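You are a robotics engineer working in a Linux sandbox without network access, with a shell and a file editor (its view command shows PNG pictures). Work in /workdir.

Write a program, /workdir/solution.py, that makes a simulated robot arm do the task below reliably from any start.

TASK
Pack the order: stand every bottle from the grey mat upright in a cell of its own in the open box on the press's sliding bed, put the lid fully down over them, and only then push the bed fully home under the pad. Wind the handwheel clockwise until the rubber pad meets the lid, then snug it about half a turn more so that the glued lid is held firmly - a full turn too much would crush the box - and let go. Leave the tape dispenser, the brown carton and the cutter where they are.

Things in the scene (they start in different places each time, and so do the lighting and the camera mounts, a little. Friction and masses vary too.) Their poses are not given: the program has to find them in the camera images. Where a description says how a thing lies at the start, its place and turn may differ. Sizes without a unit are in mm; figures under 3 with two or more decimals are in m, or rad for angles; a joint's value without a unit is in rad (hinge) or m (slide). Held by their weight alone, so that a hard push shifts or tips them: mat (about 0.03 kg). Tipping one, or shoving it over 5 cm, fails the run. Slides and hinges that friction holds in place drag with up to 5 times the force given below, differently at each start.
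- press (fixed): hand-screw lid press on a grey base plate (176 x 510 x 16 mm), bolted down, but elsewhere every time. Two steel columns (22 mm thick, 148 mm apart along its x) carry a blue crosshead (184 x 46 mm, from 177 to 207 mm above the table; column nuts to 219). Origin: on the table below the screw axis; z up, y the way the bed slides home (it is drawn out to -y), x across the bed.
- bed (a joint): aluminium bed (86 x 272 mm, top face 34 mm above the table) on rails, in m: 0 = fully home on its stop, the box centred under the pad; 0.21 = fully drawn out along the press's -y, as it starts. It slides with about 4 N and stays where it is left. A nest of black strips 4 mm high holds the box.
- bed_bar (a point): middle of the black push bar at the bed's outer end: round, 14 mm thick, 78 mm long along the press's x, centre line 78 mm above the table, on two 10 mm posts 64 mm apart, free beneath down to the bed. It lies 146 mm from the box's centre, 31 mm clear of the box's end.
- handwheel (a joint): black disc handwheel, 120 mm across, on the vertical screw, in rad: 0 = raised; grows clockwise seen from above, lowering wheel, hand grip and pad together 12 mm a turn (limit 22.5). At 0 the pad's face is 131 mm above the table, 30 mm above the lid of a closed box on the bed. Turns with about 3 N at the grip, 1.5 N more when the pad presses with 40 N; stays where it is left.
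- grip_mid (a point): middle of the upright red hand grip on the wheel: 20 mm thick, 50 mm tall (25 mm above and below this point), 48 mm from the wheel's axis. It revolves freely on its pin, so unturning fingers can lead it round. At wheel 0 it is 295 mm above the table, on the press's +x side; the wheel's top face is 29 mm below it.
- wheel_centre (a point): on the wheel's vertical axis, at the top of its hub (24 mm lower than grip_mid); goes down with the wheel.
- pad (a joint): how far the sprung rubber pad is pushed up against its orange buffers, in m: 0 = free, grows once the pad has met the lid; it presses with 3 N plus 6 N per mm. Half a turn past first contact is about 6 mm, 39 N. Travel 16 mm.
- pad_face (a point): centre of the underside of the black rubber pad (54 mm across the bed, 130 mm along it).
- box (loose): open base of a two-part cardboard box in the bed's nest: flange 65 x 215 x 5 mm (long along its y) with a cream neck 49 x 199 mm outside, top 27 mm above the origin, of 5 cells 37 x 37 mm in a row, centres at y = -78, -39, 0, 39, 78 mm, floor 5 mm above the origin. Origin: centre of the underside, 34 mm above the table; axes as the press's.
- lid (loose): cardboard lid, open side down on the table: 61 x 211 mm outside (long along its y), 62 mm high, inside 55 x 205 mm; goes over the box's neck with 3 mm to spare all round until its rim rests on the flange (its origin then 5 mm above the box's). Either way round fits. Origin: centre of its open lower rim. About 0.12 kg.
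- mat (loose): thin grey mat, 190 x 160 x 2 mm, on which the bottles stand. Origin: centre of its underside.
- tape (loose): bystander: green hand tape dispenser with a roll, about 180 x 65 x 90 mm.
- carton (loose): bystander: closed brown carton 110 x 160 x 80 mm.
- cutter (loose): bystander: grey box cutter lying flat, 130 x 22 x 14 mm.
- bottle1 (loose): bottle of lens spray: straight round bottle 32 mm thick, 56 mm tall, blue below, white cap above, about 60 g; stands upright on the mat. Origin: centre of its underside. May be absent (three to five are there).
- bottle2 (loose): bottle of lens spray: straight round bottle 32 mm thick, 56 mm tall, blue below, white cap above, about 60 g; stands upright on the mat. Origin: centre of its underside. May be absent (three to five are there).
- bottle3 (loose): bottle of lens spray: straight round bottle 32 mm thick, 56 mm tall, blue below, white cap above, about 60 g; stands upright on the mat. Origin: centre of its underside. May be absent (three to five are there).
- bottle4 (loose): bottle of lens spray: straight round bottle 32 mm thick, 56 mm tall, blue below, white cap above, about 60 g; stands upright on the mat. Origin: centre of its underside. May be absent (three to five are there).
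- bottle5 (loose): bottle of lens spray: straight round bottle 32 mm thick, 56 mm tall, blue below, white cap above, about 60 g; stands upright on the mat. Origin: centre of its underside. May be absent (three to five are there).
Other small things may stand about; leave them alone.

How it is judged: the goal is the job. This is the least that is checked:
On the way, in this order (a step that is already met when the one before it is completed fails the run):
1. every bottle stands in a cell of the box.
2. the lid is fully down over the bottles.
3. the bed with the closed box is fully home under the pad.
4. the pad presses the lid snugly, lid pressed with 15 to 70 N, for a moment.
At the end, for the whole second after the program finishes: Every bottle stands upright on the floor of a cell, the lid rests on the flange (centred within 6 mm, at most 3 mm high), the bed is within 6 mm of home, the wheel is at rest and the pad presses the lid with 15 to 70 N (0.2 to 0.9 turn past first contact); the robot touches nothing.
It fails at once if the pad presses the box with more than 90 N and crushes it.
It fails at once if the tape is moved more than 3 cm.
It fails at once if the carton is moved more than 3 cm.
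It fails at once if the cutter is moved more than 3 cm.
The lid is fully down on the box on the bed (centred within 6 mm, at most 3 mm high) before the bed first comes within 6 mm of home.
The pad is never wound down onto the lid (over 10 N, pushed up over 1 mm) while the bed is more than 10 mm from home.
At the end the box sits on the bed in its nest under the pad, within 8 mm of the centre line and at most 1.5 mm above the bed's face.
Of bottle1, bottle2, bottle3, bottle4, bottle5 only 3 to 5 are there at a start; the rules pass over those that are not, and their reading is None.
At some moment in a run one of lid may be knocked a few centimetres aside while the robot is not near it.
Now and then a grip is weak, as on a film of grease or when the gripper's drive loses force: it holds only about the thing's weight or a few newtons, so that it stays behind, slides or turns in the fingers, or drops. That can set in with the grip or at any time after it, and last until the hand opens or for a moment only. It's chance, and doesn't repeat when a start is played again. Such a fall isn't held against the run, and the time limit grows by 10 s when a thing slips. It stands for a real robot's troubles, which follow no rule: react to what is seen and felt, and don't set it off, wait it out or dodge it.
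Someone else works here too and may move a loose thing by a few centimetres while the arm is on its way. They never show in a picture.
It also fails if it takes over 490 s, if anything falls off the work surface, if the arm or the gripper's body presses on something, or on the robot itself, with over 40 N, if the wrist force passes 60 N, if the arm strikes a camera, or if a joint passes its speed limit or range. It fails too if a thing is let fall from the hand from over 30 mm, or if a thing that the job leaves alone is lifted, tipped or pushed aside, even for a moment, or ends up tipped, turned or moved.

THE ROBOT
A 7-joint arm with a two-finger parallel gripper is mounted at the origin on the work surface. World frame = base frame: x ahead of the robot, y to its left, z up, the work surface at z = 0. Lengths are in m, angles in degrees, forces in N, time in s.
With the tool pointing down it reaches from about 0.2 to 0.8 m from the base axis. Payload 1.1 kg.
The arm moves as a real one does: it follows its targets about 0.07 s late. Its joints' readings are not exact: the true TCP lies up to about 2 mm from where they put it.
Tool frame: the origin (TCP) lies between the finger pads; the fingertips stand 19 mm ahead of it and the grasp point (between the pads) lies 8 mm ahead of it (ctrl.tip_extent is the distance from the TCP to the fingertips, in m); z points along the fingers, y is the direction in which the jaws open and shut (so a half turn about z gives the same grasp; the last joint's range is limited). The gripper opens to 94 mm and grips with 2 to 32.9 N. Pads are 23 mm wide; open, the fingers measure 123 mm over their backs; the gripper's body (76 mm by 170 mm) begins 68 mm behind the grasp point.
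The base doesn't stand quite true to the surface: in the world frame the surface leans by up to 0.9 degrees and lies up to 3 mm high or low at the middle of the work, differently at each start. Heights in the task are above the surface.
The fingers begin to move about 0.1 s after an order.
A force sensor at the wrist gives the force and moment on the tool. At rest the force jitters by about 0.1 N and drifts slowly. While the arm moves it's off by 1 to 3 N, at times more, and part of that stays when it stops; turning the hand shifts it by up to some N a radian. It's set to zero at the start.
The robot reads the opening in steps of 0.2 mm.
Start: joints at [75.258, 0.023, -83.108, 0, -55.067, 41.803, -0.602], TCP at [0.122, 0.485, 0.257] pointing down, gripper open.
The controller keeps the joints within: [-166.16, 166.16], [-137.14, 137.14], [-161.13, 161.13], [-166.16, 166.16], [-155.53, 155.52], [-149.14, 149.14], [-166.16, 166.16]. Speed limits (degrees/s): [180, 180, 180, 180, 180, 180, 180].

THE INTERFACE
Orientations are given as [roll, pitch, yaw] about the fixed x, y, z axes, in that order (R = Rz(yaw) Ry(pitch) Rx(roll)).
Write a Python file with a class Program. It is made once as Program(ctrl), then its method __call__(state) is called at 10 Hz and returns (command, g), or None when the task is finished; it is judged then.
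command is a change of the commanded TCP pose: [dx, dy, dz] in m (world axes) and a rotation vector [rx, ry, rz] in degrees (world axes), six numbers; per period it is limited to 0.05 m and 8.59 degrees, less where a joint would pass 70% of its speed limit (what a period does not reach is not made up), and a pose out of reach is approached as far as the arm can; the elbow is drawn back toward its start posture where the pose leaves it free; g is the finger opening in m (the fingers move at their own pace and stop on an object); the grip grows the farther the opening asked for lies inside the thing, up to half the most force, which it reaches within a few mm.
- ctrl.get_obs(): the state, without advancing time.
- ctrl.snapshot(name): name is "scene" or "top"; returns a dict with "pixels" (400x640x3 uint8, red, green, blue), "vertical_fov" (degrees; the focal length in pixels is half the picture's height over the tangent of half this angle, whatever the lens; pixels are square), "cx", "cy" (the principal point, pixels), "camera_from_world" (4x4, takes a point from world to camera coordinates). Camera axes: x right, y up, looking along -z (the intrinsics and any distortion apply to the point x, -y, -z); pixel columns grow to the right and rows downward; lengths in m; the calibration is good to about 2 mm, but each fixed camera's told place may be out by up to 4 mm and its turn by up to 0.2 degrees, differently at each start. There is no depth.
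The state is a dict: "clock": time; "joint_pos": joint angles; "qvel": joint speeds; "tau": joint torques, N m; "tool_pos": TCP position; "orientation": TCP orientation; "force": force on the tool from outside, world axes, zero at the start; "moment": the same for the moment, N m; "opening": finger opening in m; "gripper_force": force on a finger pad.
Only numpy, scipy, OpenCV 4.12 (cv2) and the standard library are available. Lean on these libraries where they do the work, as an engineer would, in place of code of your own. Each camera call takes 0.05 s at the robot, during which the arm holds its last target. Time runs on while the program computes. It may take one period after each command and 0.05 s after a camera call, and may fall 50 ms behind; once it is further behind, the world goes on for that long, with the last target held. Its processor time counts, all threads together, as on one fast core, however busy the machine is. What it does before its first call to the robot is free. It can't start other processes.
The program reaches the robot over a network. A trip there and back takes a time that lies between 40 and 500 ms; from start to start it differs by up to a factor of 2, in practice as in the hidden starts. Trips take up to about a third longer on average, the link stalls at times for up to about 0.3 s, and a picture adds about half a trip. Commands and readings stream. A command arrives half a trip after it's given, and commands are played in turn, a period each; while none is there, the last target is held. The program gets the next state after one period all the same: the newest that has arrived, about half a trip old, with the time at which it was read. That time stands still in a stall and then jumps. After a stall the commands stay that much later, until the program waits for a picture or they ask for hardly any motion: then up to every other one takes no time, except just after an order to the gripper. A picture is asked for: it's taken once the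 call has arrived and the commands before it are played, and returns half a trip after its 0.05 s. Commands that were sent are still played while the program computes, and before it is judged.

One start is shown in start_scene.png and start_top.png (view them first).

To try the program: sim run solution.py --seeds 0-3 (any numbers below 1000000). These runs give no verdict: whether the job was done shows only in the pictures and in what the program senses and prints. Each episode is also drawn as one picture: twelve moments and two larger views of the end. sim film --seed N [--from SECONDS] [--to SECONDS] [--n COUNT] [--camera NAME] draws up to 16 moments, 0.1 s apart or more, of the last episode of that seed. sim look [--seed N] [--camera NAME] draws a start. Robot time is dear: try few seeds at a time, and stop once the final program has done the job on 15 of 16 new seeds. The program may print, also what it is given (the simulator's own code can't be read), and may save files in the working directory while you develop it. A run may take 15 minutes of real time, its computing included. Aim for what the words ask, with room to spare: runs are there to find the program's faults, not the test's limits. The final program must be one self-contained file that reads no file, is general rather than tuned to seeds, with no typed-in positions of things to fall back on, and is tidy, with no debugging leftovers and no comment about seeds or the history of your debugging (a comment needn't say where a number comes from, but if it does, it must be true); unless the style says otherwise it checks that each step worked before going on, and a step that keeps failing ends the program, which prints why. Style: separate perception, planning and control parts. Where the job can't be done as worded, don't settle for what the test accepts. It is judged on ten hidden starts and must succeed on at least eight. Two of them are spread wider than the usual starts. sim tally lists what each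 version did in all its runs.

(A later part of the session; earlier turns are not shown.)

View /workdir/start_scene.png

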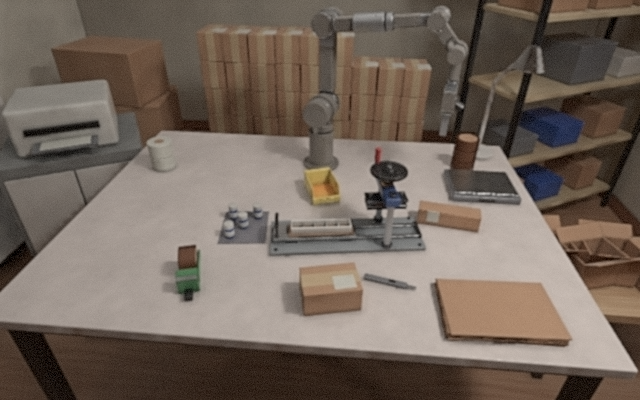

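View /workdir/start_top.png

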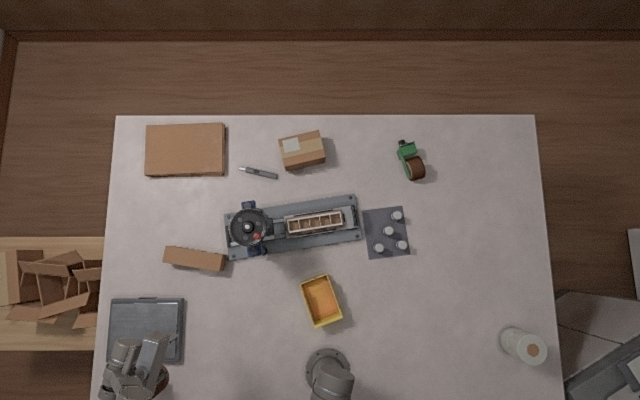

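```bash
cd /workdir; cat > solution.py <<'E'
"""Packs the bottles, closes the box, slides it under the press and winds the pad down.

Parts: shared geometry, perception (pictures -> poses), planning (poses -> grasps and
paths), control (paths -> commands) and the job, which runs and checks the steps.
Lengths are in m and angles in rad. Places are in the press's frame unless said otherwise.
"""
from collections import deque, namedtuple

import cv2
import numpy as np
from scipy import ndimage, optimize
from scipy.spatial import cKDTree
from scipy.spatial.transform import Rotation

# ======================================================================== geometry

PLATE_HALF_X, PLATE_Y, PLATE_TOP = 0.088, (-0.380, 0.130), 0.016
BED_TRAVEL = 0.210
BOX_Y = -BED_TRAVEL
BOX_FLOOR, NECK_TOP = 0.039, 0.061
CELL_Y = BOX_Y + np.array([0.078, 0.039, 0.0, -0.039, -0.078])
BAR_Y, BAR_Z, BAR_RADIUS, BAR_LENGTH = BOX_Y - 0.146, 0.078, 0.007, 0.078
BOTTLE_RADIUS, BOTTLE_HEIGHT = 0.016, 0.056
MAT_HALF, MAT_TOP = np.array([0.095, 0.080]), 0.002
LID_HALF, LID_HEIGHT = np.array([0.0305, 0.1055]), 0.062
CRANK_RADIUS, GRIP_WIDTH, GRIP_TOP = 0.048, 0.020, 0.320
SCREW_LEAD = 0.012 / (2 * np.pi)            # descent per rad
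WHEEL_CONTACT = 0.030 / SCREW_LEAD          # the pad meets the closed lid
WHEEL_SNUG = WHEEL_CONTACT + np.pi
TIP, FINGER_HALF_WIDTH, FULL_OPENING = 0.019, 0.0115, 0.094
PERIOD = 0.1
X, Y, Z = np.eye(3)


class Failure(Exception):
    """A step that cannot be completed."""


def turn(yaw):
    c, s = np.cos(yaw), np.sin(yaw)
    return np.array([[c, -s, 0.0], [s, c, 0.0], [0.0, 0.0, 1.0]])


def wrap(angle, period=2 * np.pi):
    return (angle + period / 2) % period - period / 2


def grid(xs, ys, zs):
    """Points of a lattice; axes given as a single number are dropped."""
    return np.stack(np.meshgrid(xs, ys, zs, indexing="ij"), -1).squeeze()


def circle(count):
    a = np.linspace(0, 2 * np.pi, count, endpoint=False)
    return np.c_[np.cos(a), np.sin(a), np.zeros(count)]


def placed(spot, points):
    """Points of a thing that lies at spot = (x, y, yaw)."""
    return np.asarray(points) @ turn(spot[2]).T + [spot[0], spot[1], 0.0]


def grip_top(wheel):
    """Top of the red hand grip at a wheel angle."""
    return CRANK_RADIUS * turn(-wheel)[:, 0] + (GRIP_TOP - SCREW_LEAD * wheel) * Z


class Frame(namedtuple("Frame", "origin axes")):
    """A frame's place in the world."""

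    def to_world(self, points):
        return np.asarray(points) @ self.axes.T + self.origin

    def from_world(self, points):
        return (np.asarray(points) - self.origin) @ self.axes


WORLD = Frame(np.zeros(3), np.eye(3))


class Pose(namedtuple("Pose", "pos yaw pitch", defaults=[0.0])):
    """Tool pose: pointing down, turned by yaw (not wrapped), leaning about the jaw axis."""

    def axes(self):
        return Rotation.from_euler("xyz", [np.pi, self.pitch, self.yaw]).as_matrix()

    def shifted(self, offset):
        return self._replace(pos=self.pos + offset)

    def at_height(self, z):
        return self.shifted((z - self.pos[2]) * Z)

    def toward(self, other, share):
        return Pose(*(a + (b - a) * share for a, b in zip(self, other)))


# ====================================================================== perception

class View:
    """A picture with its camera, placed in a frame; shift corrects the camera's place."""

    def __init__(self, shot, frame, shift=0.0):
        self.rgb = shot["pixels"].astype(np.float32)
        self.grey = cv2.cvtColor(self.rgb, cv2.COLOR_RGB2GRAY)
        # Red over blue, relative to the table: hardly changed by shadows or by the light.
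        ratio = np.log((self.rgb[..., 0] + 5) / (self.rgb[..., 2] + 5))
        rows, cols = self.grey.shape
        self.warmth = ratio - np.median(ratio[rows // 3:-rows // 5:2, cols // 4:-cols // 4:2])
        self.focal = rows / 2 / np.tan(np.radians(shot["vertical_fov"]) / 2)
        self.centre = np.array([shot["cx"], shot["cy"]])
        mount = np.linalg.inv(shot["camera_from_world"])
        self.axes = frame.axes.T @ mount[:3, :3] * [1, -1, -1]
        self.eye = frame.from_world(mount[:3, 3]) + shift

    def project(self, points):
        local = (points - self.eye) @ self.axes
        return local[..., :2] / local[..., 2:] * self.focal + self.centre

    def sample(self, image, points):
        """Values of an image where points (a list or a 2-D lattice) appear."""
        pixels = self.project(points).astype(np.float32)
        values = cv2.remap(image, pixels.reshape(len(pixels), -1, 2), None, cv2.INTER_CUBIC,
                           borderMode=cv2.BORDER_REPLICATE)
        return values.reshape(pixels.shape[:-1] + image.shape[2:])


def maximise(score, start, steps):
    """Local maximum of a score; steps give each parameter's scale."""
    n = len(start)
    result = optimize.minimize(
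        lambda d: -score(start + d * steps), np.zeros(n), method="Nelder-Mead",
        options={"initial_simplex": np.vstack([np.zeros(n), np.eye(n)]), "xatol": 0.02, "fatol": 1.0})
    return start + result.x * steps


def search_shape(plan, lattice, template, radius):
    """Best (x, y, yaw) and score of a half-turn-symmetric template in a plan view."""
    step = lattice[1, 0, 0] - lattice[0, 0, 0]
    ticks = np.arange(-int(radius / step), int(radius / step) + 1) * step
    window = grid(ticks, ticks, 0.0)
    found = []
    for yaw in np.radians(np.arange(-90, 90, 4)):
        kernel = template(np.abs(window @ turn(yaw))[..., :2]).astype(np.float32)
        _, score, _, (j, i) = cv2.minMaxLoc(cv2.filter2D(plan, -1, kernel, borderType=cv2.BORDER_REPLICATE))
        found.append((np.array([*lattice[i, j, :2], yaw]), score))
    return max(found, key=lambda item: item[1])


def patch_template(half, margin):
    """Mean inside a rectangle less the mean in a band around it."""
    def template(local):
        outside = (local - half).max(-1)
        inner, band = outside < 0, (outside > margin) & (outside < margin + 0.012)
        return inner / inner.sum() - band / band.sum()
    return template


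def refine_box(view, spot):
    """Fits the bright top edges of the empty box's walls."""
    walls = np.vstack([
        grid([-0.0215, 0.0215], np.linspace(-0.09, 0.09, 60), NECK_TOP).reshape(-1, 3),
        grid(np.linspace(-0.016, 0.016, 12), 0.039 * np.arange(-2.5, 3), NECK_TOP).reshape(-1, 3)])
    smooth = cv2.GaussianBlur(view.grey, (0, 0), 0.6)
    return maximise(lambda s: view.sample(smooth, placed(s, walls)).mean(), spot, [0.0015, 0.0015, 0.015])


def find_press(view):
    """The press's frame, from a top view in the world frame, taking the table as level."""
    def neck(local):
        ridge = np.exp(-((local - [0.0215, 0.0975]).max(-1) / 0.0035) ** 2)
        return (ridge - cv2.GaussianBlur(ridge, (0, 0), 2.5)) / ridge.sum()

    lattice = grid(np.arange(0.15, 0.9, 0.003), np.arange(-0.55, 0.55, 0.003), NECK_TOP)
    plan = view.sample(view.grey, lattice)
    box, score = search_shape(plan / np.median(plan), lattice, neck, 0.115)
    if score < 0.08:
        raise Failure("the open box is not in sight")
    crosshead = grid([-0.085, -0.075, 0.075, 0.085], np.linspace(-0.018, 0.018, 5) - BOX_Y, 0.2)
    box = min((box, box + np.pi * Z), key=lambda s: view.sample(view.warmth, placed(s, crosshead)).mean())
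    box = refine_box(view, box)
    # The plate's corner bolts lie far apart, which steadies the yaw.
    bolts = grid([-0.075, 0.075], [-0.150, 0.320], PLATE_TOP + 0.002)
    dots = cv2.GaussianBlur(view.grey, (0, 0), 1.6) - cv2.GaussianBlur(view.grey, (0, 0), 1.0)
    plate = maximise(lambda s: view.sample(dots, placed(s, bolts)).mean(), box, [0.001, 0.001, 0.004])
    box[2] += np.clip(plate[2] - box[2], -0.01, 0.01) * 0.6
    return Frame(placed(box, -BOX_Y * Y), turn(box[2]))


def find_mat(view):
    """The mat's (x, y, yaw): a dark, cool rectangle beside the press."""
    lattice = grid(np.arange(-0.4, 0.35, 0.005), np.arange(-0.9, 0.4, 0.005), MAT_TOP)
    plan = -np.log(view.sample(view.grey, lattice).clip(1)) - 3 * view.sample(view.warmth, lattice).clip(-0.1, 0)
    plan[over_plate(lattice, 0.01) | (np.abs(view.sample(view.warmth, lattice)) > 0.25)] = np.median(plan)
    spot, score = search_shape(plan, lattice, patch_template(MAT_HALF, 0.003), 0.15)
    if score < 0.15:
        raise Failure("the mat is not in sight")
    return spot


def over_plate(points, margin=0.0):
    return ((np.abs(points[..., 0]) < PLATE_HALF_X + margin)
            & (points[..., 1] > PLATE_Y[0] - margin) & (points[..., 1] < PLATE_Y[1] + margin))


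def fit_cap(view, top):
    """Centre of a bottle's cap near a point, or None if no round cap shows there.

    The edge that faces the camera blends with the bottle's white side and is left out.
    """
    rays = circle(48)
    away = (top - view.eye) * [1, 1, 0]
    rays = rays[rays @ away > -0.25 * np.linalg.norm(away)]
    radii = np.arange(0.010, 0.022, 0.00025)
    for _ in range(2):
        profiles = view.sample(view.grey, top + rays[:, None] * radii[:, None])
        fall = -ndimage.gaussian_filter1d(profiles, 4, order=1, mode="nearest")
        strength = fall.max(1)
        clear = strength > 0.4 * np.percentile(strength, 80)
        if clear.sum() < 8:
            return None
        edge = (top + rays * radii[fall.argmax(1), None])[clear, :2]
        fit = optimize.least_squares(lambda c: np.linalg.norm(edge - c, axis=1) - BOTTLE_RADIUS,
                                     top[:2], loss="cauchy", f_scale=0.0007, x_scale=0.001, gtol=None)
        top = np.r_[fit.x, top[2]]
    return top if (np.abs(fit.fun) < 0.0012).sum() > 0.45 * len(rays) else None


def find_bottles(view, mat):
    """Foot points of the bottles that stand on the mat."""
    step = 0.002
    lattice = placed(mat, grid(*(np.arange(-h - 0.02, h + 0.02, step) for h in MAT_HALF), MAT_TOP + BOTTLE_HEIGHT))
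    plan = cv2.GaussianBlur(np.log(view.sample(view.grey, lattice).clip(0) + 10), (0, 0), 0.8)

    def ring(radius):
        return np.array([ndimage.shift(plan, -ray[:2] * radius / step, order=1, mode="nearest")
                         for ray in circle(16)])

    score = np.minimum(plan, ring(0.011).min(0)) - np.median(ring(0.021), 0)
    peaks = (score == ndimage.maximum_filter(score, 15)) & (score > 0.25) & ~over_plate(lattice)
    peaks &= np.abs(view.sample(view.warmth, lattice)) < 0.15
    caps = [fit_cap(view, top) for top in lattice[peaks]]
    return [cap - BOTTLE_HEIGHT * Z for cap in caps if cap is not None]


def filled_cells(view):
    """For each cell, whether a white cap hides its brown floor."""
    disc = np.vstack([0.004 * circle(6), 0.009 * circle(12)]) + (BOX_FLOOR + BOTTLE_HEIGHT) * Z
    return np.array([np.percentile(view.sample(view.warmth, disc + y * Y), 85) < 0.15 for y in CELL_Y])


def find_lid(view, near=None):
    """The (x, y, yaw) of the lid on the table, or None."""
    centre, span = (np.array([-0.1, 0.0]), [0.4, 0.6]) if near is None else (near[:2], [0.25, 0.25])
    lattice = grid(*(np.arange(c - s, c + s, 0.005) for c, s in zip(centre, span)), LID_HEIGHT / 2)
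    warmth = view.sample(view.warmth, lattice)
    brown = (warmth > 0.22) & (warmth < 0.8) & ~over_plate(lattice, -0.04)
    spot, score = search_shape(brown.astype(np.float32), lattice, patch_template(LID_HALF, 0.014), 0.15)
    return refine_lid(view, spot) if score > 0.55 else None


def refine_lid(view, spot):
    """Fits the lid's top edges, and those of its rim that face the camera, to colour steps."""
    points, normals = [], []
    for axis, sign in ((0, 1), (0, -1), (1, 1), (1, -1)):
        normal = sign * np.eye(3)[axis]
        reach = LID_HALF[1 - axis] - 0.006
        edge = normal * LID_HALF[axis] + np.arange(-reach, reach, 0.003)[:, None] * np.eye(3)[1 - axis]
        facing = (view.eye - placed(spot, edge[0])) @ turn(spot[2]) @ normal > 0.15
        for height in (LID_HEIGHT, 0.0) if facing else (LID_HEIGHT,):
            points.append(edge + height * Z)
            normals.append(np.tile(normal, (len(edge), 1)))
    points, normals = np.vstack(points), np.vstack(normals)

    for width in (0.005, 0.002):
        image = cv2.GaussianBlur(view.rgb, (0, 0), 250 * width)
        pairs = np.array([points + width * normals, points - width * normals])

        def contrast(s):
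            outer, inner = view.sample(image, placed(s, pairs))
            return np.linalg.norm(outer - inner, axis=1).mean()

        spot = maximise(contrast, spot, [width, width, 8 * width])
    return spot


def find_crank_angle(view, turns):
    """The wheel's angle within a turn, from the red grip; turns is roughly how far it is wound."""
    angles = np.linspace(0, 2 * np.pi, 180, endpoint=False)
    height = GRIP_TOP - 0.005 - SCREW_LEAD * 2 * np.pi * turns
    track = CRANK_RADIUS * circle(len(angles)) * [1, -1, 0] + height * Z
    red = cv2.GaussianBlur(view.rgb[..., 0] - 2 * view.rgb[..., 1] + view.rgb[..., 2], (0, 0), 1.5)
    redness = view.sample(red, track)
    if redness.max() < 15:
        raise Failure("the red hand grip is not in sight")
    return angles[redness.argmax()]


def looks_the_same(before, after, points):
    """Whether two views from one camera agree in the region that holds the points."""
    x, y, w, h = cv2.boundingRect(before.project(points).reshape(-1, 2).astype(np.float32))
    old, new = (v.grey[max(y, 0):y + h, max(x, 0):x + w] for v in (before, after))
    return np.corrcoef(old.ravel(), new.ravel())[0, 1] > 0.6


def lid_has_moved(before, after, spot):
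    """Whether brown has appeared beside the lid between two views from one camera."""
    around = placed(spot, grid(*(np.arange(-h - 0.04, h + 0.04, 0.004) for h in LID_HALF), LID_HEIGHT / 2))
    fresh = (after.sample(after.warmth, around) > 0.3) & (before.sample(before.warmth, around) < 0.1)
    return fresh.sum() > 12


# ======================================================================== planning

ACROSS = np.pi / 2      # tool yaw with the jaws across the bed
ALONG = np.pi           # tool yaw with the jaws along the bed
BOTTLE_HOLD = 0.048     # TCP above a held bottle's foot: the tips stay clear of the neck
LID_HOLD = 0.046        # TCP above the held lid's rim
CARRY_BOTTOM = 0.115    # underside of a carried thing: above the packed bottles
TRAVEL_Z = CARRY_BOTTOM + BOTTLE_HOLD
LidPlan = namedtuple("LidPlan", "pick path seat")


def surveyed_frame(rough, bar_x, bar_y, plate_points):
    """The press's frame, from the bar's middle and the plate as felt in the rough frame."""
    points = np.array(plate_points)
    a, b, c = np.linalg.lstsq(np.c_[points[:, :2], np.ones(len(points))], points[:, 2], rcond=None)[0]
    if np.hypot(a, b) > np.radians(2):
        raise Failure("the touches on the base plate do not lie in a level plane")
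    tilt = Rotation.from_rotvec([b, -a, 0]).as_matrix()
    bar = np.array([bar_x, bar_y, a * bar_x + b * bar_y + c + BAR_Z - PLATE_TOP])
    return Frame(rough.to_world(bar - tilt @ [0, BAR_Y, BAR_Z]), rough.axes @ tilt)


def block(xs, ys, zs, step=0.01):
    """Points on the faces of a cuboid."""
    points = grid(*(np.linspace(lo, hi, int((hi - lo) / step) + 2) for lo, hi in (xs, ys, zs)))
    inside = np.zeros(points.shape[:3], bool)
    inside[1:-1, 1:-1, 1:-1] = True
    return points[~inside]


class Planner:
    """Chooses grasps and paths that keep the hand and its load clear of the press."""

    HAND = np.vstack([block((-0.012, 0.012), (0.045, 0.060), (-0.06, TIP)),            # fingers
                      block((-0.012, 0.012), (-0.060, -0.045), (-0.06, TIP)),
                      block((-0.021, 0.021), (-0.085, 0.085), (-0.155, -0.06), 0.02),  # body
                      block((-0.056, -0.021), (-0.015, 0.015), (-0.10, -0.06), 0.02),  # side housing
                      block((-0.021, 0.021), (-0.021, 0.021), (-0.25, -0.155), 0.02)])
    WRIST_MOTOR = block((-0.028, 0.028), (-0.122, 0.022), (-0.31, -0.25), 0.02)
    LID = block((-0.031, 0.031), (-0.106, 0.106), (0.0, LID_HEIGHT), 0.02)

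    def __init__(self, frame, crank_angle):
        self.base = frame.from_world(np.zeros(3))
        wheel = np.vstack([r * circle(40) + z * Z for r in (0.02, 0.04, 0.06) for z in (0.235, 0.25, 0.27)])
        self.press = cKDTree(np.vstack([
            block((-PLATE_HALF_X, PLATE_HALF_X), PLATE_Y, (0.0, 0.004)),
            block((-0.085, -0.063), (-0.011, 0.011), (0.0, 0.177)),     # columns
            block((0.063, 0.085), (-0.011, 0.011), (0.0, 0.177)),
            block((-0.092, 0.092), (-0.023, 0.023), (0.177, 0.219)),    # crosshead
            block((-0.030, 0.030), (-0.066, 0.066), (0.115, 0.170)),    # pad
            block((-0.010, 0.010), (-0.010, 0.010), (0.26, GRIP_TOP)) + grip_top(crank_angle) * [1, 1, 0],
            wheel]))

    def bearing(self, pos):
        return np.arctan2(pos[1] - self.base[1], pos[0] - self.base[0])

    def reachable(self, pose):
        wrist = pose.pos - 0.28 * pose.axes()[:, 2]
        return (all(0.22 < np.linalg.norm((p - self.base)[:2]) < 0.8 for p in (pose.pos, wrist))
                and abs(self.bearing(pose.pos) + np.pi - pose.yaw) < np.radians(150))

    def clearance(self, pose, load=()):
        """Distance to the press (0.05 at most); load holds points in the tool's frame."""
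        axes = pose.axes()
        sideways = np.cross(turn(self.bearing(pose.pos))[:, 0], axes[:, 2])
        sideways /= np.linalg.norm(sideways)
        motor = self.WRIST_MOTOR @ [np.cross(sideways, axes[:, 2]), sideways, axes[:, 2]]
        points = np.vstack([np.vstack([self.HAND, *load]) @ axes.T, motor]) + pose.pos
        return min(self.press.query(points, distance_upper_bound=0.05)[0].min(), 0.05)

    def path(self, start, goal, load=()):
        """Waypoints to the goal: straight, else round the press's head, else over it."""
        def free(a, b):
            count = int(np.linalg.norm(b.pos - a.pos) / 0.02 + abs(b.yaw - a.yaw) / 0.2) + 3
            poses = (a.toward(b, share) for share in np.linspace(0, 1, count)[1:])
            return all(self.clearance(p, load) >= margin and np.linalg.norm((p.pos - self.base)[:2]) > 0.22
                       for p in poses)

        margin = min(0.03, self.clearance(start, load) - 0.003, self.clearance(goal, load) - 0.003)
        routes = [[goal]]
        for side in np.sign(self.base[0]) * np.array([0.17, 0.215, 0.26]):
            for yaw in (goal.yaw, start.yaw):
                beside = [Pose(np.array([side, np.clip(end.pos[1], -0.09, 0.09), end.pos[2]]), yaw, end.pitch)
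                          for end in (start, goal)]
                aside = start.shifted((side - start.pos[0]) * X)
                routes += [[*beside, goal], [aside, *beside, goal]]
        for route in routes:
            if all(free(a, b) for a, b in zip([start] + route, route)):
                return route
        over = GRIP_TOP + 0.08
        return [start.at_height(over), goal.at_height(over), goal]

    def lookout(self, eye, spot, distance, yaw):
        """A pose near a spot, beyond it as the top camera sees it, so the arm does not hide it."""
        pos = np.array([spot[0], spot[1] + np.sign(spot[1] - eye[1]) * distance, TRAVEL_Z])
        radial = (pos - self.base) * [1, 1, 0]
        return Pose(pos - radial * max(0.0, 1 - 0.74 / np.linalg.norm(radial)), yaw)

    def lid_plan(self, spot):
        """Grasp of the lid: upright at its middle if there is room, else leaning or off centre."""
        options = []
        for lean, offset, cost in ((0, 0, 0), (0.3, 0, 0.004), (0.55, 0, 0.006), (0.3, 0.025, 0.008),
                                   (0.55, 0.025, 0.010), (0, 0.045, 0.012), (0.55, 0.045, 0.014)):
            for sign in (1, -1) if cost else (1,):
                for yaw in ACROSS + wrap(spot[2], np.pi) + np.pi * np.arange(-1, 3):
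                    hold = np.array([sign * offset, 0, LID_HOLD])
                    pick = Pose(placed([*spot[:2], yaw], hold), yaw, sign * lean)
                    seat_yaw = ACROSS if yaw < ALONG else ACROSS + np.pi
                    seat = Pose(placed([0, BOX_Y, seat_yaw], hold + BOX_FLOOR * Z), seat_yaw, pick.pitch)
                    if self.reachable(pick) and self.reachable(seat):
                        poses = [seat] + [pick.shifted(z * Z) for z in np.linspace(0, CARRY_BOTTOM, 4)]
                        room = min(self.clearance(p) for p in poses)
                        options.append((min(room, 0.022) - cost - 1e-4 * abs(yaw - ACROSS), room, pick, seat))
        _, room, pick, seat = max(options, key=lambda option: option[0], default=(0, 0, None, None))
        if room < 0.008:
            raise Failure("there is no room to grasp the lid")
        load = (placed(spot, self.LID) - pick.pos) @ pick.axes()
        lifted = pick.shifted(CARRY_BOTTOM * Z)
        return LidPlan(pick, [lifted] + self.path(lifted, seat.at_height(lifted.pos[2]), [load]), seat)


# ========================================================================= control

class Arm:
    """Motion primitives. Each is a generator that yields one (command, opening) per period."""

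    def __init__(self, state):
        self.frame = WORLD
        self.lag = 1.0          # s from giving a command to reading its effect
        self.forces = deque(maxlen=3)
        self.update(state)
        self.opening = FULL_OPENING
        self.sent_pos = np.array(state["tool_pos"])
        self.sent_axes = self.measured_rotation()
        bearing = np.arctan2(self.sent_pos[1], self.sent_pos[0])
        self.pose = Pose(self.sent_pos, bearing + np.pi + wrap(np.radians(state["orientation"][2]) - bearing - np.pi))

    def update(self, state):
        self.state = state
        self.forces.append(state["force"])

    def use_frame(self, frame):
        change = frame.axes.T @ self.frame.axes
        self.pose = Pose(frame.from_world(self.frame.to_world(self.pose.pos)),
                         self.pose.yaw + np.arctan2(change[1, 0], change[0, 0]))
        self.frame = frame

    def measured_rotation(self):
        return Rotation.from_euler("xyz", self.state["orientation"], degrees=True)

    def position(self):
        return self.frame.from_world(self.state["tool_pos"])

    def force(self):
        return self.state["force"] @ self.frame.axes

    def steady_force(self):
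        return np.mean(self.forces, 0) @ self.frame.axes

    def holds(self, width):
        return abs(self.state["opening"] - width) < 0.003

    def command(self, pose):
        pos = self.frame.to_world(pose.pos)
        axes = Rotation.from_matrix(self.frame.axes @ pose.axes())
        change = np.r_[pos - self.sent_pos, (axes * self.sent_axes.inv()).as_rotvec(degrees=True)]
        self.pose, self.sent_pos, self.sent_axes = pose, pos, axes
        return change, self.opening

    def wait(self, extra=0.0):
        """Holds still until the readings show the effect of all commands given."""
        until = self.state["clock"] + self.lag + extra
        periods = (self.lag + extra) / PERIOD
        while periods > 0 or self.state["clock"] < until:
            periods -= 1
            yield self.command(self.pose)

    def move(self, goal, speed=0.22, stop=None):
        """Smooth straight move at a mean speed; returns False if stop() cut it short."""
        start = self.pose
        distance = np.linalg.norm(goal.pos - start.pos)
        duration = max(distance / speed, 2.5 * np.sqrt(distance),
                       abs(goal.yaw - start.yaw) / 0.8 + abs(goal.pitch - start.pitch) / 0.4)
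        for u in np.linspace(0, 1, int(duration / PERIOD) + 2)[1:]:
            if stop and stop():
                return False
            yield self.command(start.toward(goal, u * u * (3 - 2 * u)))
        return True

    def settle(self):
        """Comes to rest in free air and trims away what is left between command and reading."""
        for _ in range(3):
            yield from self.wait(0.2)
            error = self.state["tool_pos"] - self.sent_pos
            twist = (self.measured_rotation() * self.sent_axes.inv()).as_rotvec()
            close = np.linalg.norm(error) < 0.0015 and np.linalg.norm(twist) < 0.01
            gain = 0.4 if close else 0.8
            self.sent_pos = self.sent_pos + np.clip(gain * error, -0.01, 0.01)
            self.sent_axes = Rotation.from_rotvec(np.clip(gain * twist, -0.05, 0.05)) * self.sent_axes
            yield self.command(self.pose)
            if close:
                return

    def feel(self, goal, threshold=4.0, overshoot=0.004):
        """Creeps to the goal; returns where the TCP met something, or None.

        The speed is such that the target runs only overshoot on before a contact is felt.
        """
        start, rest = self.pose, self.steady_force()
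        distance = np.linalg.norm(goal.pos - start.pos)
        direction = (goal.pos - start.pos) / distance
        done, periods_left = 0.0, self.lag / PERIOD + 1
        while periods_left > 0:
            done = min(distance, done + overshoot / self.lag * PERIOD)
            periods_left -= done == distance
            yield self.command(start.toward(goal, done / distance))
            peak = (rest - self.force()) @ direction
            if peak > threshold:
                contact = self.position()
                done = min(done, (contact - start.pos) @ direction)
                yield self.command(start.toward(goal, done / distance))
                for command in self.wait():
                    peak = max(peak, (rest - self.force()) @ direction)
                    if peak > threshold + 1.5:      # a real contact keeps growing, noise does not
                        return contact
                    yield command
        return None

    def touch(self, expected, direction, slack):
        """Position at which the tool meets a surface that it should meet at a pose."""
        yield from self.move(expected.shifted(-slack * direction), 0.12)
        yield from self.wait(0.2)
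        return (yield from self.feel(expected.shifted((slack + 0.003) * direction)))

    def fingers(self, opening):
        """Sets the opening and waits until the fingers have stopped."""
        self.opening = opening
        yield from self.wait(0.3)

    def grasp(self, width):
        """Closes gently on a thing; returns whether it is held firmly."""
        while self.opening > width - 0.004:
            self.opening -= 0.004
            yield self.command(self.pose)
        yield from self.fingers(width - 0.012)
        return self.holds(width) and self.state["gripper_force"] > 8


# ========================================================================= the job

class Job:
    """The steps of the task; each checks its result and raises Failure if it keeps failing."""

    SEARCH = [np.array([x, y, 0]) * 0.003 for x, y in ((0, 0), (0, 1), (0, -1), (1, 0), (-1, 0), (0, 2), (0, -2))]

    def __init__(self, ctrl, arm):
        self.ctrl, self.arm = ctrl, arm
        self.shift = {"top": np.zeros(3), "scene": np.zeros(3)}
        self.planner = self.first = self.mat = None

    def run(self):
        try:
            yield from self.survey()
            yield from self.pack_bottles()
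            yield from self.close_box()
            yield from self.push_bed()
            yield from self.wind_press()
            print("Done: the order is packed and pressed.")
        except Failure as failure:
            print(f"Stopped: {failure}.")

    def look(self, camera):
        return View(self.ctrl.snapshot(camera), self.arm.frame, self.shift[camera])

    def travel(self, goal):
        """Rises to the travel height and goes to a pose, clear of the press."""
        arm = self.arm
        if arm.pose.pos[2] < TRAVEL_Z:
            yield from arm.move(arm.pose.at_height(TRAVEL_Z))
        for pose in self.planner.path(arm.pose, goal):
            yield from arm.move(pose)

    # ---- survey

    def survey(self):
        """Finds the press by sight, then by touch, which also corrects the top camera."""
        arm = self.arm
        shots, times = [], []
        for _ in range(4):
            shots.append(self.ctrl.snapshot("top"))
            times.append(self.ctrl.get_obs()["clock"])
        arm.lag = max(0.4, np.median(np.diff(times)) + 0.1)
        shot = dict(shots[0], pixels=np.mean([s["pixels"] for s in shots], 0))
        rough = find_press(View(shot, WORLD))
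        crank = find_crank_angle(View(shot, rough), 0.5)
        arm.use_frame(rough)
        self.planner = Planner(rough, crank)

        bar_x = yield from self.feel_bar_middle()
        behind = BAR_RADIUS + FINGER_HALF_WIDTH
        side = Pose(np.array([bar_x, BAR_Y + behind, BAR_Z + 0.012]), ACROSS)
        yield from arm.move(arm.pose.at_height(0.125))
        arm.opening = 0.0
        yield from arm.move(side.shifted(0.011 * Y).at_height(0.125))
        bar_y = (yield from self.must_touch(side, -Y, 0.011, "the push bar"))[1] - behind
        yield from arm.move(arm.pose.shifted(0.005 * Y))

        plate = []
        for x, y in ((0.068, -0.315), (-0.068, -0.315), (-0.068, -0.135)):
            spot = Pose(np.array([x + bar_x, y + bar_y - BAR_Y, PLATE_TOP + TIP]), ALONG)
            height = 0.125 if abs(spot.pos[0] - arm.pose.pos[0]) > 0.01 else 0.06
            yield from arm.move(arm.pose.at_height(height))
            yield from arm.move(spot.at_height(height))
            plate.append((yield from self.must_touch(spot, -Z, 0.009, "the base plate")) - TIP * Z)
        yield from arm.move(arm.pose.shifted(0.03 * Z - 0.04 * Y))

        frame = surveyed_frame(rough, bar_x, bar_y, plate)
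        arm.use_frame(frame)
        self.planner = Planner(frame, crank)
        seen = frame.from_world(rough.to_world([0, BOX_Y, NECK_TOP]))
        box = refine_box(View(shot, frame), seen * [1, 1, 0])
        self.shift["top"] = BOX_Y * Y - box * [1, 1, 0]
        self.first = View(shot, frame, self.shift["top"])
        self.mat = find_mat(self.first)

    def must_touch(self, expected, direction, slack, name):
        for more in (0.0, 0.006):
            contact = yield from self.arm.touch(expected.shifted(more * direction), direction, slack)
            if contact is not None:
                return contact
        raise Failure(f"{name} is not felt where it was seen")

    def feel_bar_middle(self):
        """The x of the push bar's middle, from pinching it by its ends."""
        arm = self.arm
        pinch = Pose(np.array([0.0, BAR_Y, BAR_Z + 0.010]), ACROSS)
        yield from self.travel(pinch.at_height(TRAVEL_Z))
        for x in (0.0, 0.007, -0.007):
            yield from arm.move(pinch.shifted(x * X + 0.024 * Z))
            yield from arm.settle()
            if (yield from arm.feel(pinch.shifted(x * X), overshoot=0.005)) is None:
                break
            yield from arm.move(pinch.shifted(x * X + 0.024 * Z))
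        else:
            raise Failure("the fingers do not fit over the push bar")
        rest = arm.steady_force()
        yield from arm.grasp(BAR_LENGTH)
        for _ in range(5):
            push = (arm.steady_force() - rest)[0]
            gap = arm.state["opening"] - BAR_LENGTH
            middle = arm.position()[0] + np.sign(push) * max(gap, 0.0) / 2
            yield from arm.move(arm.pose.shifted((middle - arm.pose.pos[0]) * X))
            if abs(gap) < 0.001:
                yield from arm.fingers(FULL_OPENING)
                return middle
            yield from arm.wait(0.3)
        raise Failure("the fingers do not close on the push bar's ends")

    # ---- handling

    def pick(self, pose, top, width):
        """From just above a thing whose top is at a height: straddles and grasps it."""
        arm = self.arm
        yield from arm.settle()
        if (yield from arm.feel(pose.at_height(top + TIP - 0.005), overshoot=0.007)) is not None:
            return False
        yield from arm.move(pose, 0.05)
        opening = arm.opening
        if (yield from arm.grasp(width)):
            return True
        yield from arm.fingers(opening)
        return False

    def carry(self, path, width):
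        """Follows a path with a thing in hand; returns whether it is still there."""
        arm = self.arm
        for pose in path:
            if not (yield from arm.move(pose, stop=lambda: not arm.holds(width))):
                return False
        return True

    def insert(self, seat, width):
        """Lowers the held thing past the neck's top to its seat, trying nearby if it catches."""
        arm = self.arm
        depth = NECK_TOP - BOX_FLOOR
        for offset in self.SEARCH:
            yield from arm.move(seat.shifted(offset).at_height(arm.pose.pos[2]))
            yield from arm.settle()
            if not arm.holds(width):
                return False
            contact = yield from arm.feel(seat.shifted(offset - 0.004 * Z), 3.0, 0.005)
            if contact is None or contact[2] < seat.pos[2] + depth - 0.007:
                return True
            yield from arm.move(arm.pose.at_height(contact[2] + 0.005))
        return False

    def set_down(self, pose, opening):
        """Lowers the held thing onto whatever is below it and lets go."""
        yield from self.arm.touch(pose, -Z, 0.025)
        yield from self.arm.fingers(opening)

    # ---- bottles

    def pack_bottles(self):
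        total = len(find_bottles(self.first, self.mat))
        for _ in range(14):
            yield from self.travel(self.planner.lookout(self.first.eye, self.mat, 0.15, ACROSS))
            side, top = self.look("scene"), self.look("top")
            standing, filled = find_bottles(top, self.mat), filled_cells(top)
            if standing and not filled.all():
                foot = min(standing, key=lambda p: np.linalg.norm(p - self.arm.pose.pos))
                yield from self.pack_bottle(foot, CELL_Y[~filled][0], side)
            elif filled.sum() >= max(total, 3):
                return
            else:
                raise Failure("a bottle is missing")
        raise Failure("the bottles keep failing to go into the box")

    def pack_bottle(self, foot, cell_y, side):
        arm, width, opening = self.arm, 2 * BOTTLE_RADIUS, 0.052
        pick = Pose(foot + BOTTLE_HOLD * Z, ACROSS)
        top = foot[2] + BOTTLE_HEIGHT
        arm.opening = opening
        yield from arm.move(pick.at_height(top + TIP + 0.05))
        yield from arm.move(pick.at_height(top + TIP + 0.008))
        if not looks_the_same(side, self.look("scene"), foot + block((-0.01, 0.01), (-0.022, 0.022), (0, 0.04))):
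            return
        if not (yield from self.pick(pick, top, width)):
            return
        hold = (arm.position() - foot) * [0, 1, 1]      # the jaws centre the bottle across the bed
        seat = Pose(np.array([0, cell_y, BOX_FLOOR]) + hold, ACROSS)
        path = [pick.at_height(TRAVEL_Z), seat.at_height(TRAVEL_Z), seat.shifted(0.034 * Z)]
        if not (yield from self.carry(path, width)):
            return
        if (yield from self.insert(seat, width)):
            yield from arm.fingers(opening)
        elif arm.holds(width):
            yield from self.travel(pick.at_height(TRAVEL_Z))
            yield from self.set_down(pick, opening)

    # ---- lid

    def close_box(self):
        arm, width = self.arm, 2 * LID_HALF[0]
        for _ in range(5):
            spot, views = yield from self.sight_lid()
            plan = self.planner.lid_plan(spot)
            arm.opening = 0.088
            yield from self.travel(plan.pick.at_height(TRAVEL_Z))
            yield from arm.move(plan.pick.at_height(LID_HEIGHT + TIP + 0.012))
            if any(lid_has_moved(view, self.look(name), spot) for name, view in views.items()):
                continue
            if not (yield from self.pick(plan.pick, LID_HEIGHT, width)):
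                continue
            along = (arm.position() - plan.pick.pos) @ turn(plan.pick.yaw)[:, 0]
            seat = plan.seat.shifted(along * turn(plan.seat.yaw)[:, 0])
            if not (yield from self.carry(plan.path, width)):
                continue
            if (yield from self.insert(seat, width)):
                yield from arm.fingers(0.088)
                if (yield from self.lid_is_down()):
                    return
                raise Failure("the lid is not down")
            elif arm.holds(width):
                yield from self.carry(plan.path[::-1], width)
                yield from self.set_down(plan.pick, 0.088)
        raise Failure("the lid keeps failing to go onto the box")

    def sight_lid(self):
        """Finds the lid, goes near it and finds it again, as it may be moved meanwhile."""
        spot = find_lid(self.look("top"))
        if spot is None:
            yield from self.travel(self.planner.lookout(self.first.eye, self.mat, 0.15, ACROSS))
            spot = find_lid(self.look("top"))
        if spot is None:
            raise Failure("the lid is not in sight")
        yaw = self.planner.lid_plan(spot).pick.yaw
        yield from self.travel(self.planner.lookout(self.first.eye, spot, 0.17, yaw).at_height(0.22))
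        views = {name: self.look(name) for name in ("scene", "top")}
        again = find_lid(views["top"], spot)
        return spot if again is None else again, views

    def lid_is_down(self):
        """Presses on the lid's middle and compares its height with that of a closed box."""
        arm = self.arm
        top = Pose(np.array([0, BOX_Y, BOX_FLOOR + LID_HEIGHT + TIP]), arm.pose.yaw)
        yield from arm.move(arm.pose.at_height(TRAVEL_Z))
        arm.opening = 0.02
        yield from arm.move(top.at_height(TRAVEL_Z))
        contact = yield from arm.touch(top, -Z, 0.016)
        return contact is not None and abs(contact[2] - top.pos[2]) < 0.0025

    # ---- press

    def push_bed(self):
        """Pushes the bar with the closed fingers until the bed is felt to meet its stop."""
        arm = self.arm
        start = Pose(np.array([0, BAR_Y - BAR_RADIUS - FINGER_HALF_WIDTH, BAR_Z + 0.006]), arm.pose.yaw)
        home = start.shifted(BED_TRAVEL * Y)
        yield from self.travel(start.shifted(-0.008 * Y).at_height(TRAVEL_Z))
        arm.opening = 0.0
        yield from arm.move(start.shifted(-0.008 * Y))
        yield from arm.settle()
        rest = arm.steady_force()
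        if not (yield from arm.move(home.shifted(-0.006 * Y), 0.04, lambda: (rest - arm.force())[1] > 35)):
            yield from arm.move(arm.pose._replace(pos=arm.position() - 0.005 * Y))
            raise Failure("the bed jams on its way home")
        for _ in range(4):
            yield from arm.wait()
            yield from arm.feel(home.shifted(0.007 * Y), 7.0, 0.003)
            if abs(arm.position()[1] - home.pos[1]) < 0.0025:
                yield from arm.move(home.shifted(-0.02 * Y))
                return
        yield from arm.move(arm.pose.shifted(-0.02 * Y))
        raise Failure("the bed does not stop at home")

    def wind_press(self):
        """Winds to half a turn past the angle at which the pad meets the closed lid."""
        turns = 0.5
        for _ in range(6):
            wheel = yield from self.measure_wheel(turns)
            if abs(wheel - WHEEL_SNUG) < 0.7:
                yield from self.arm.move(self.arm.pose.shifted(0.05 * Z))
                yield from self.arm.wait()
                return
            turns = (yield from self.crank(wheel, WHEEL_SNUG)) / (2 * np.pi)
        raise Failure("the hand grip keeps slipping from the fingers")

    def measure_wheel(self, turns):
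        """The wheel's angle: the part of a turn by sight, the whole turns from the grip's height."""
        arm = self.arm
        above = GRIP_TOP + TIP + 0.02
        yield from arm.move(arm.pose.at_height(above))
        yield from arm.move(Pose(np.array([0, -0.2, above]), arm.pose.yaw))
        angle = find_crank_angle(self.look("top"), turns)
        highest = min(GRIP_TOP, GRIP_TOP - (turns - 1) * 2 * np.pi * SCREW_LEAD)
        over = Pose(grip_top(angle), arm.pose.yaw)
        arm.opening = 0.0
        yield from arm.move(over.at_height(above))
        yield from arm.move(over.at_height(highest + TIP + 0.006))
        yield from arm.settle()
        contact = yield from arm.feel(over.at_height(GRIP_TOP + TIP - 0.048), 3.0, 0.003)
        if contact is None:
            raise Failure("the hand grip is not felt where it was seen")
        yield from arm.move(over.at_height(contact[2] + 0.006))
        by_height = (GRIP_TOP + TIP - contact[2]) / SCREW_LEAD
        return by_height + wrap(angle - by_height)

    def crank(self, wheel, goal):
        """Grasps the grip from above, leads it round and lets go; returns the angle reached."""
        arm = self.arm

        def holding(angle):
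            return Pose(grip_top(angle) - 0.014 * Z, arm.pose.yaw)

        yield from arm.fingers(0.05)
        yield from arm.move(holding(wheel), 0.05)
        rest = arm.steady_force()
        if (yield from arm.grasp(GRIP_WIDTH)):
            rate = 0.0
            while wheel != goal and arm.holds(GRIP_WIDTH) and np.linalg.norm(arm.force() - rest) < 38:
                rate = min(rate + 0.1, 0.8 if wheel < WHEEL_CONTACT else 0.5)
                wheel = np.clip(goal, wheel - rate * PERIOD, wheel + rate * PERIOD)
                yield arm.command(holding(wheel))
            if wheel == goal:
                yield from arm.wait()
        yield from arm.fingers(0.05)
        return wheel


class Program:
    def __init__(self, ctrl):
        self.ctrl = ctrl
        self.arm = self.steps = None

    def __call__(self, state):
        if self.arm is None:
            self.arm = Arm(state)
            self.steps = Job(self.ctrl, self.arm).run()
        self.arm.update(state)
        return next(self.steps, None)
E
cat > dev/t1.py <<'E'
import pickle,time,sys
sys.path.insert(0,'.')
import solution as S
from solution import *
np.set_printoptions(precision=3,suppress=True,linewidth=200)
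ss=S.search_shape;sc=[]
def w(*a):
    r=ss(*a);sc.append(round(r[1],2));return r
S.search_shape=w
mx=S.maximise;ms=[]
def w2(*a):
    r=mx(*a);ms.append(r.copy());return r
S.maximise=w2
o=[]
for i in range(20):
    d=pickle.load(open(f'data/s{i}.pkl','rb'));sh=d['top'][0];sc.clear();ms.clear();t=time.process_time()
    F=find_press(View(sh,WORLD));v=View(sh,F);mat=find_mat(v);B=find_bottles(v,mat);lid=find_lid(v);a=find_crank_angle(v,.5);t1=time.process_time()
    pl=Planner(F,a);L=pl.lid_plan(lid)
    print(i,sc,(ms[1]-ms[0])*[1e3,1e3,57.3],len(B),filled_cells(v).sum(),lid,'%.2f'%a,'yaw %.2f pitch %.2f'%L.pick[1:],len(L.path),'%.2f'%max(p.pos[2] for p in L.path),'t %.2f %.2f'%(t1-t,time.process_time()-t1))
    im=cv2.resize(sh['pixels'][...,::-1],None,fx=3,fy=3,interpolation=cv2.INTER_CUBIC)
    def dr(P):cv2.polylines(im,[((v.project(P)*3+1)*16).astype(np.int32)],True,(0,255,0),1,cv2.LINE_AA,4)
    q=np.array([[1,1],[1,-1],[-1,-1],[-1,1]])
    dr(placed(mat,np.c_[q*MAT_HALF,[0]*4]));dr(placed(lid,np.c_[q*LID_HALF,[.062]*4]));dr(grip_top(a)+.01*circle(12))
    for b in B:dr(b+.056*Z+.016*circle(20))
    o.append(im[510:960,390:1440])
cv2.imwrite('pics/a.png',np.vstack([np.hstack([o[a],o[b]]) for a,b in((1,2),(4,9),(11,12),(13,16))]))
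E
python3 dev/t1.py
```

View /workdir/pics/a.png

```text
0 [0.24, 0.68, 0.99] [ 0.653 -0.898 -0.128] 3 0 [-0.083  0.335 -0.252] 5.52 yaw 4.46 pitch 0.00 4 0.40 t 0.54 0.10
1 [0.26, 0.6, 0.99] [2.47  0.035 0.019] 5 0 [-0.062  0.244 -0.27 ] 2.44 yaw 1.30 pitch 0.00 4 0.40 t 0.55 0.12
2 [0.19, 0.7, 0.98] [-0.007 -0.403 -0.001] 4 0 [-0.079  0.248  0.107] 4.33 yaw 1.68 pitch 0.00 4 0.40 t 0.50 0.12
3 [0.28, 0.65, 0.99] [0.685 0.029 0.088] 3 0 [ 0.051  0.287 -0.736] 3.80 yaw 3.98 pitch 0.00 4 0.40 t 0.49 0.13
4 [0.21, 0.65, 0.97] [ 0.308 -0.649  0.027] 4 0 [-0.089  0.283 -1.567] 3.74 yaw 3.15 pitch 0.00 4 0.40 t 0.51 0.12
5 [0.28, 0.55, 0.98] [ 0.567 -1.327  0.234] 4 0 [-0.191  0.153 -0.812] 2.62 yaw 3.90 pitch 0.00 4 0.40 t 0.53 0.09
6 [0.23, 0.47, 0.99] [ 1.203 -0.015 -0.166] 3 0 [-0.189  0.196 -0.822] 3.84 yaw 3.89 pitch 0.00 4 0.40 t 0.53 0.11
7 [0.24, 0.72, 0.99] [0.314 0.591 0.191] 4 0 [-0.195  0.338  0.096] 5.86 yaw 1.67 pitch 0.00 4 0.40 t 0.55 0.11
8 [0.25, 0.65, 0.99] [1.511 0.724 0.054] 3 0 [-0.194  0.037  0.295] 4.47 yaw 1.87 pitch 0.00 4 0.40 t 0.51 0.10
9 [0.23, 0.56, 0.98] [ 1.076 -1.631  0.016] 4 0 [-0.177  0.115  0.245] 5.52 yaw 1.82 pitch 0.00 4 0.40 t 0.52 0.09
10 [0.24, 0.59, 0.98] [1.064 0.043 0.057] 4 0 [-0.167  0.259 -0.395] 0.80 yaw 4.32 pitch 0.00 4 0.40 t 0.46 0.11
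11 [0.23, 0.58, 0.99] [0.875 0.538 0.055] 4 0 [-0.051  0.249 -0.176] 5.48 yaw 4.54 pitch 0.00 4 0.40 t 0.51 0.09
12 [0.22, 0.63, 0.99] [ 2.63  -0.674 -0.004] 5 0 [-0.178  0.071  0.513] 1.92 yaw 2.08 pitch 0.00 4 0.16 t 0.52 0.09
13 [0.18, 0.55, 0.98] [ 0.783 -0.162 -0.27 ] 5 0 [-0.169  0.262 -1.321] 3.18 yaw 3.39 pitch 0.00 4 0.40 t 0.53 0.09
14 [0.21, 0.7, 1.0] [ 0.102 -0.102  0.032] 5 0 [-0.168  0.224 -0.032] 3.32 yaw 1.54 pitch 0.00 4 0.40 t 0.52 0.11
15 [0.18, 0.51, 0.97] [-0.586  1.718  0.02 ] 5 0 [-0.088  0.239  0.193] 0.91 yaw 1.76 pitch 0.00 4 0.40 t 0.53 0.11
16 [0.21, 0.61, 1.0] [0.479 1.134 0.163] 5 0 [-0.011  0.261  0.182] 5.06 yaw 1.75 pitch 0.00 4 0.40 t 0.46 0.10
17 [0.22, 0.57, 0.97] [ 1.592 -0.388 -0.111] 4 0 [-0.265  0.141 -0.538] 2.23 yaw 4.17 pitch 0.00 4 0.40 t 0.56 0.07
18 [0.24, 0.72, 0.95] [ 2.071 -0.424  0.075] 5 0 [-0.084  0.237  0.043] 2.90 yaw 1.61 pitch 0.00 4 0.40 t 0.54 0.12
19 [0.23, 0.64, 0.98] [0.969 1.519 0.061] 5 0 [-0.074  0.243 -0.829] 2.86 yaw 3.88 pitch 0.00 4 0.40 t 0.53 0.12
```

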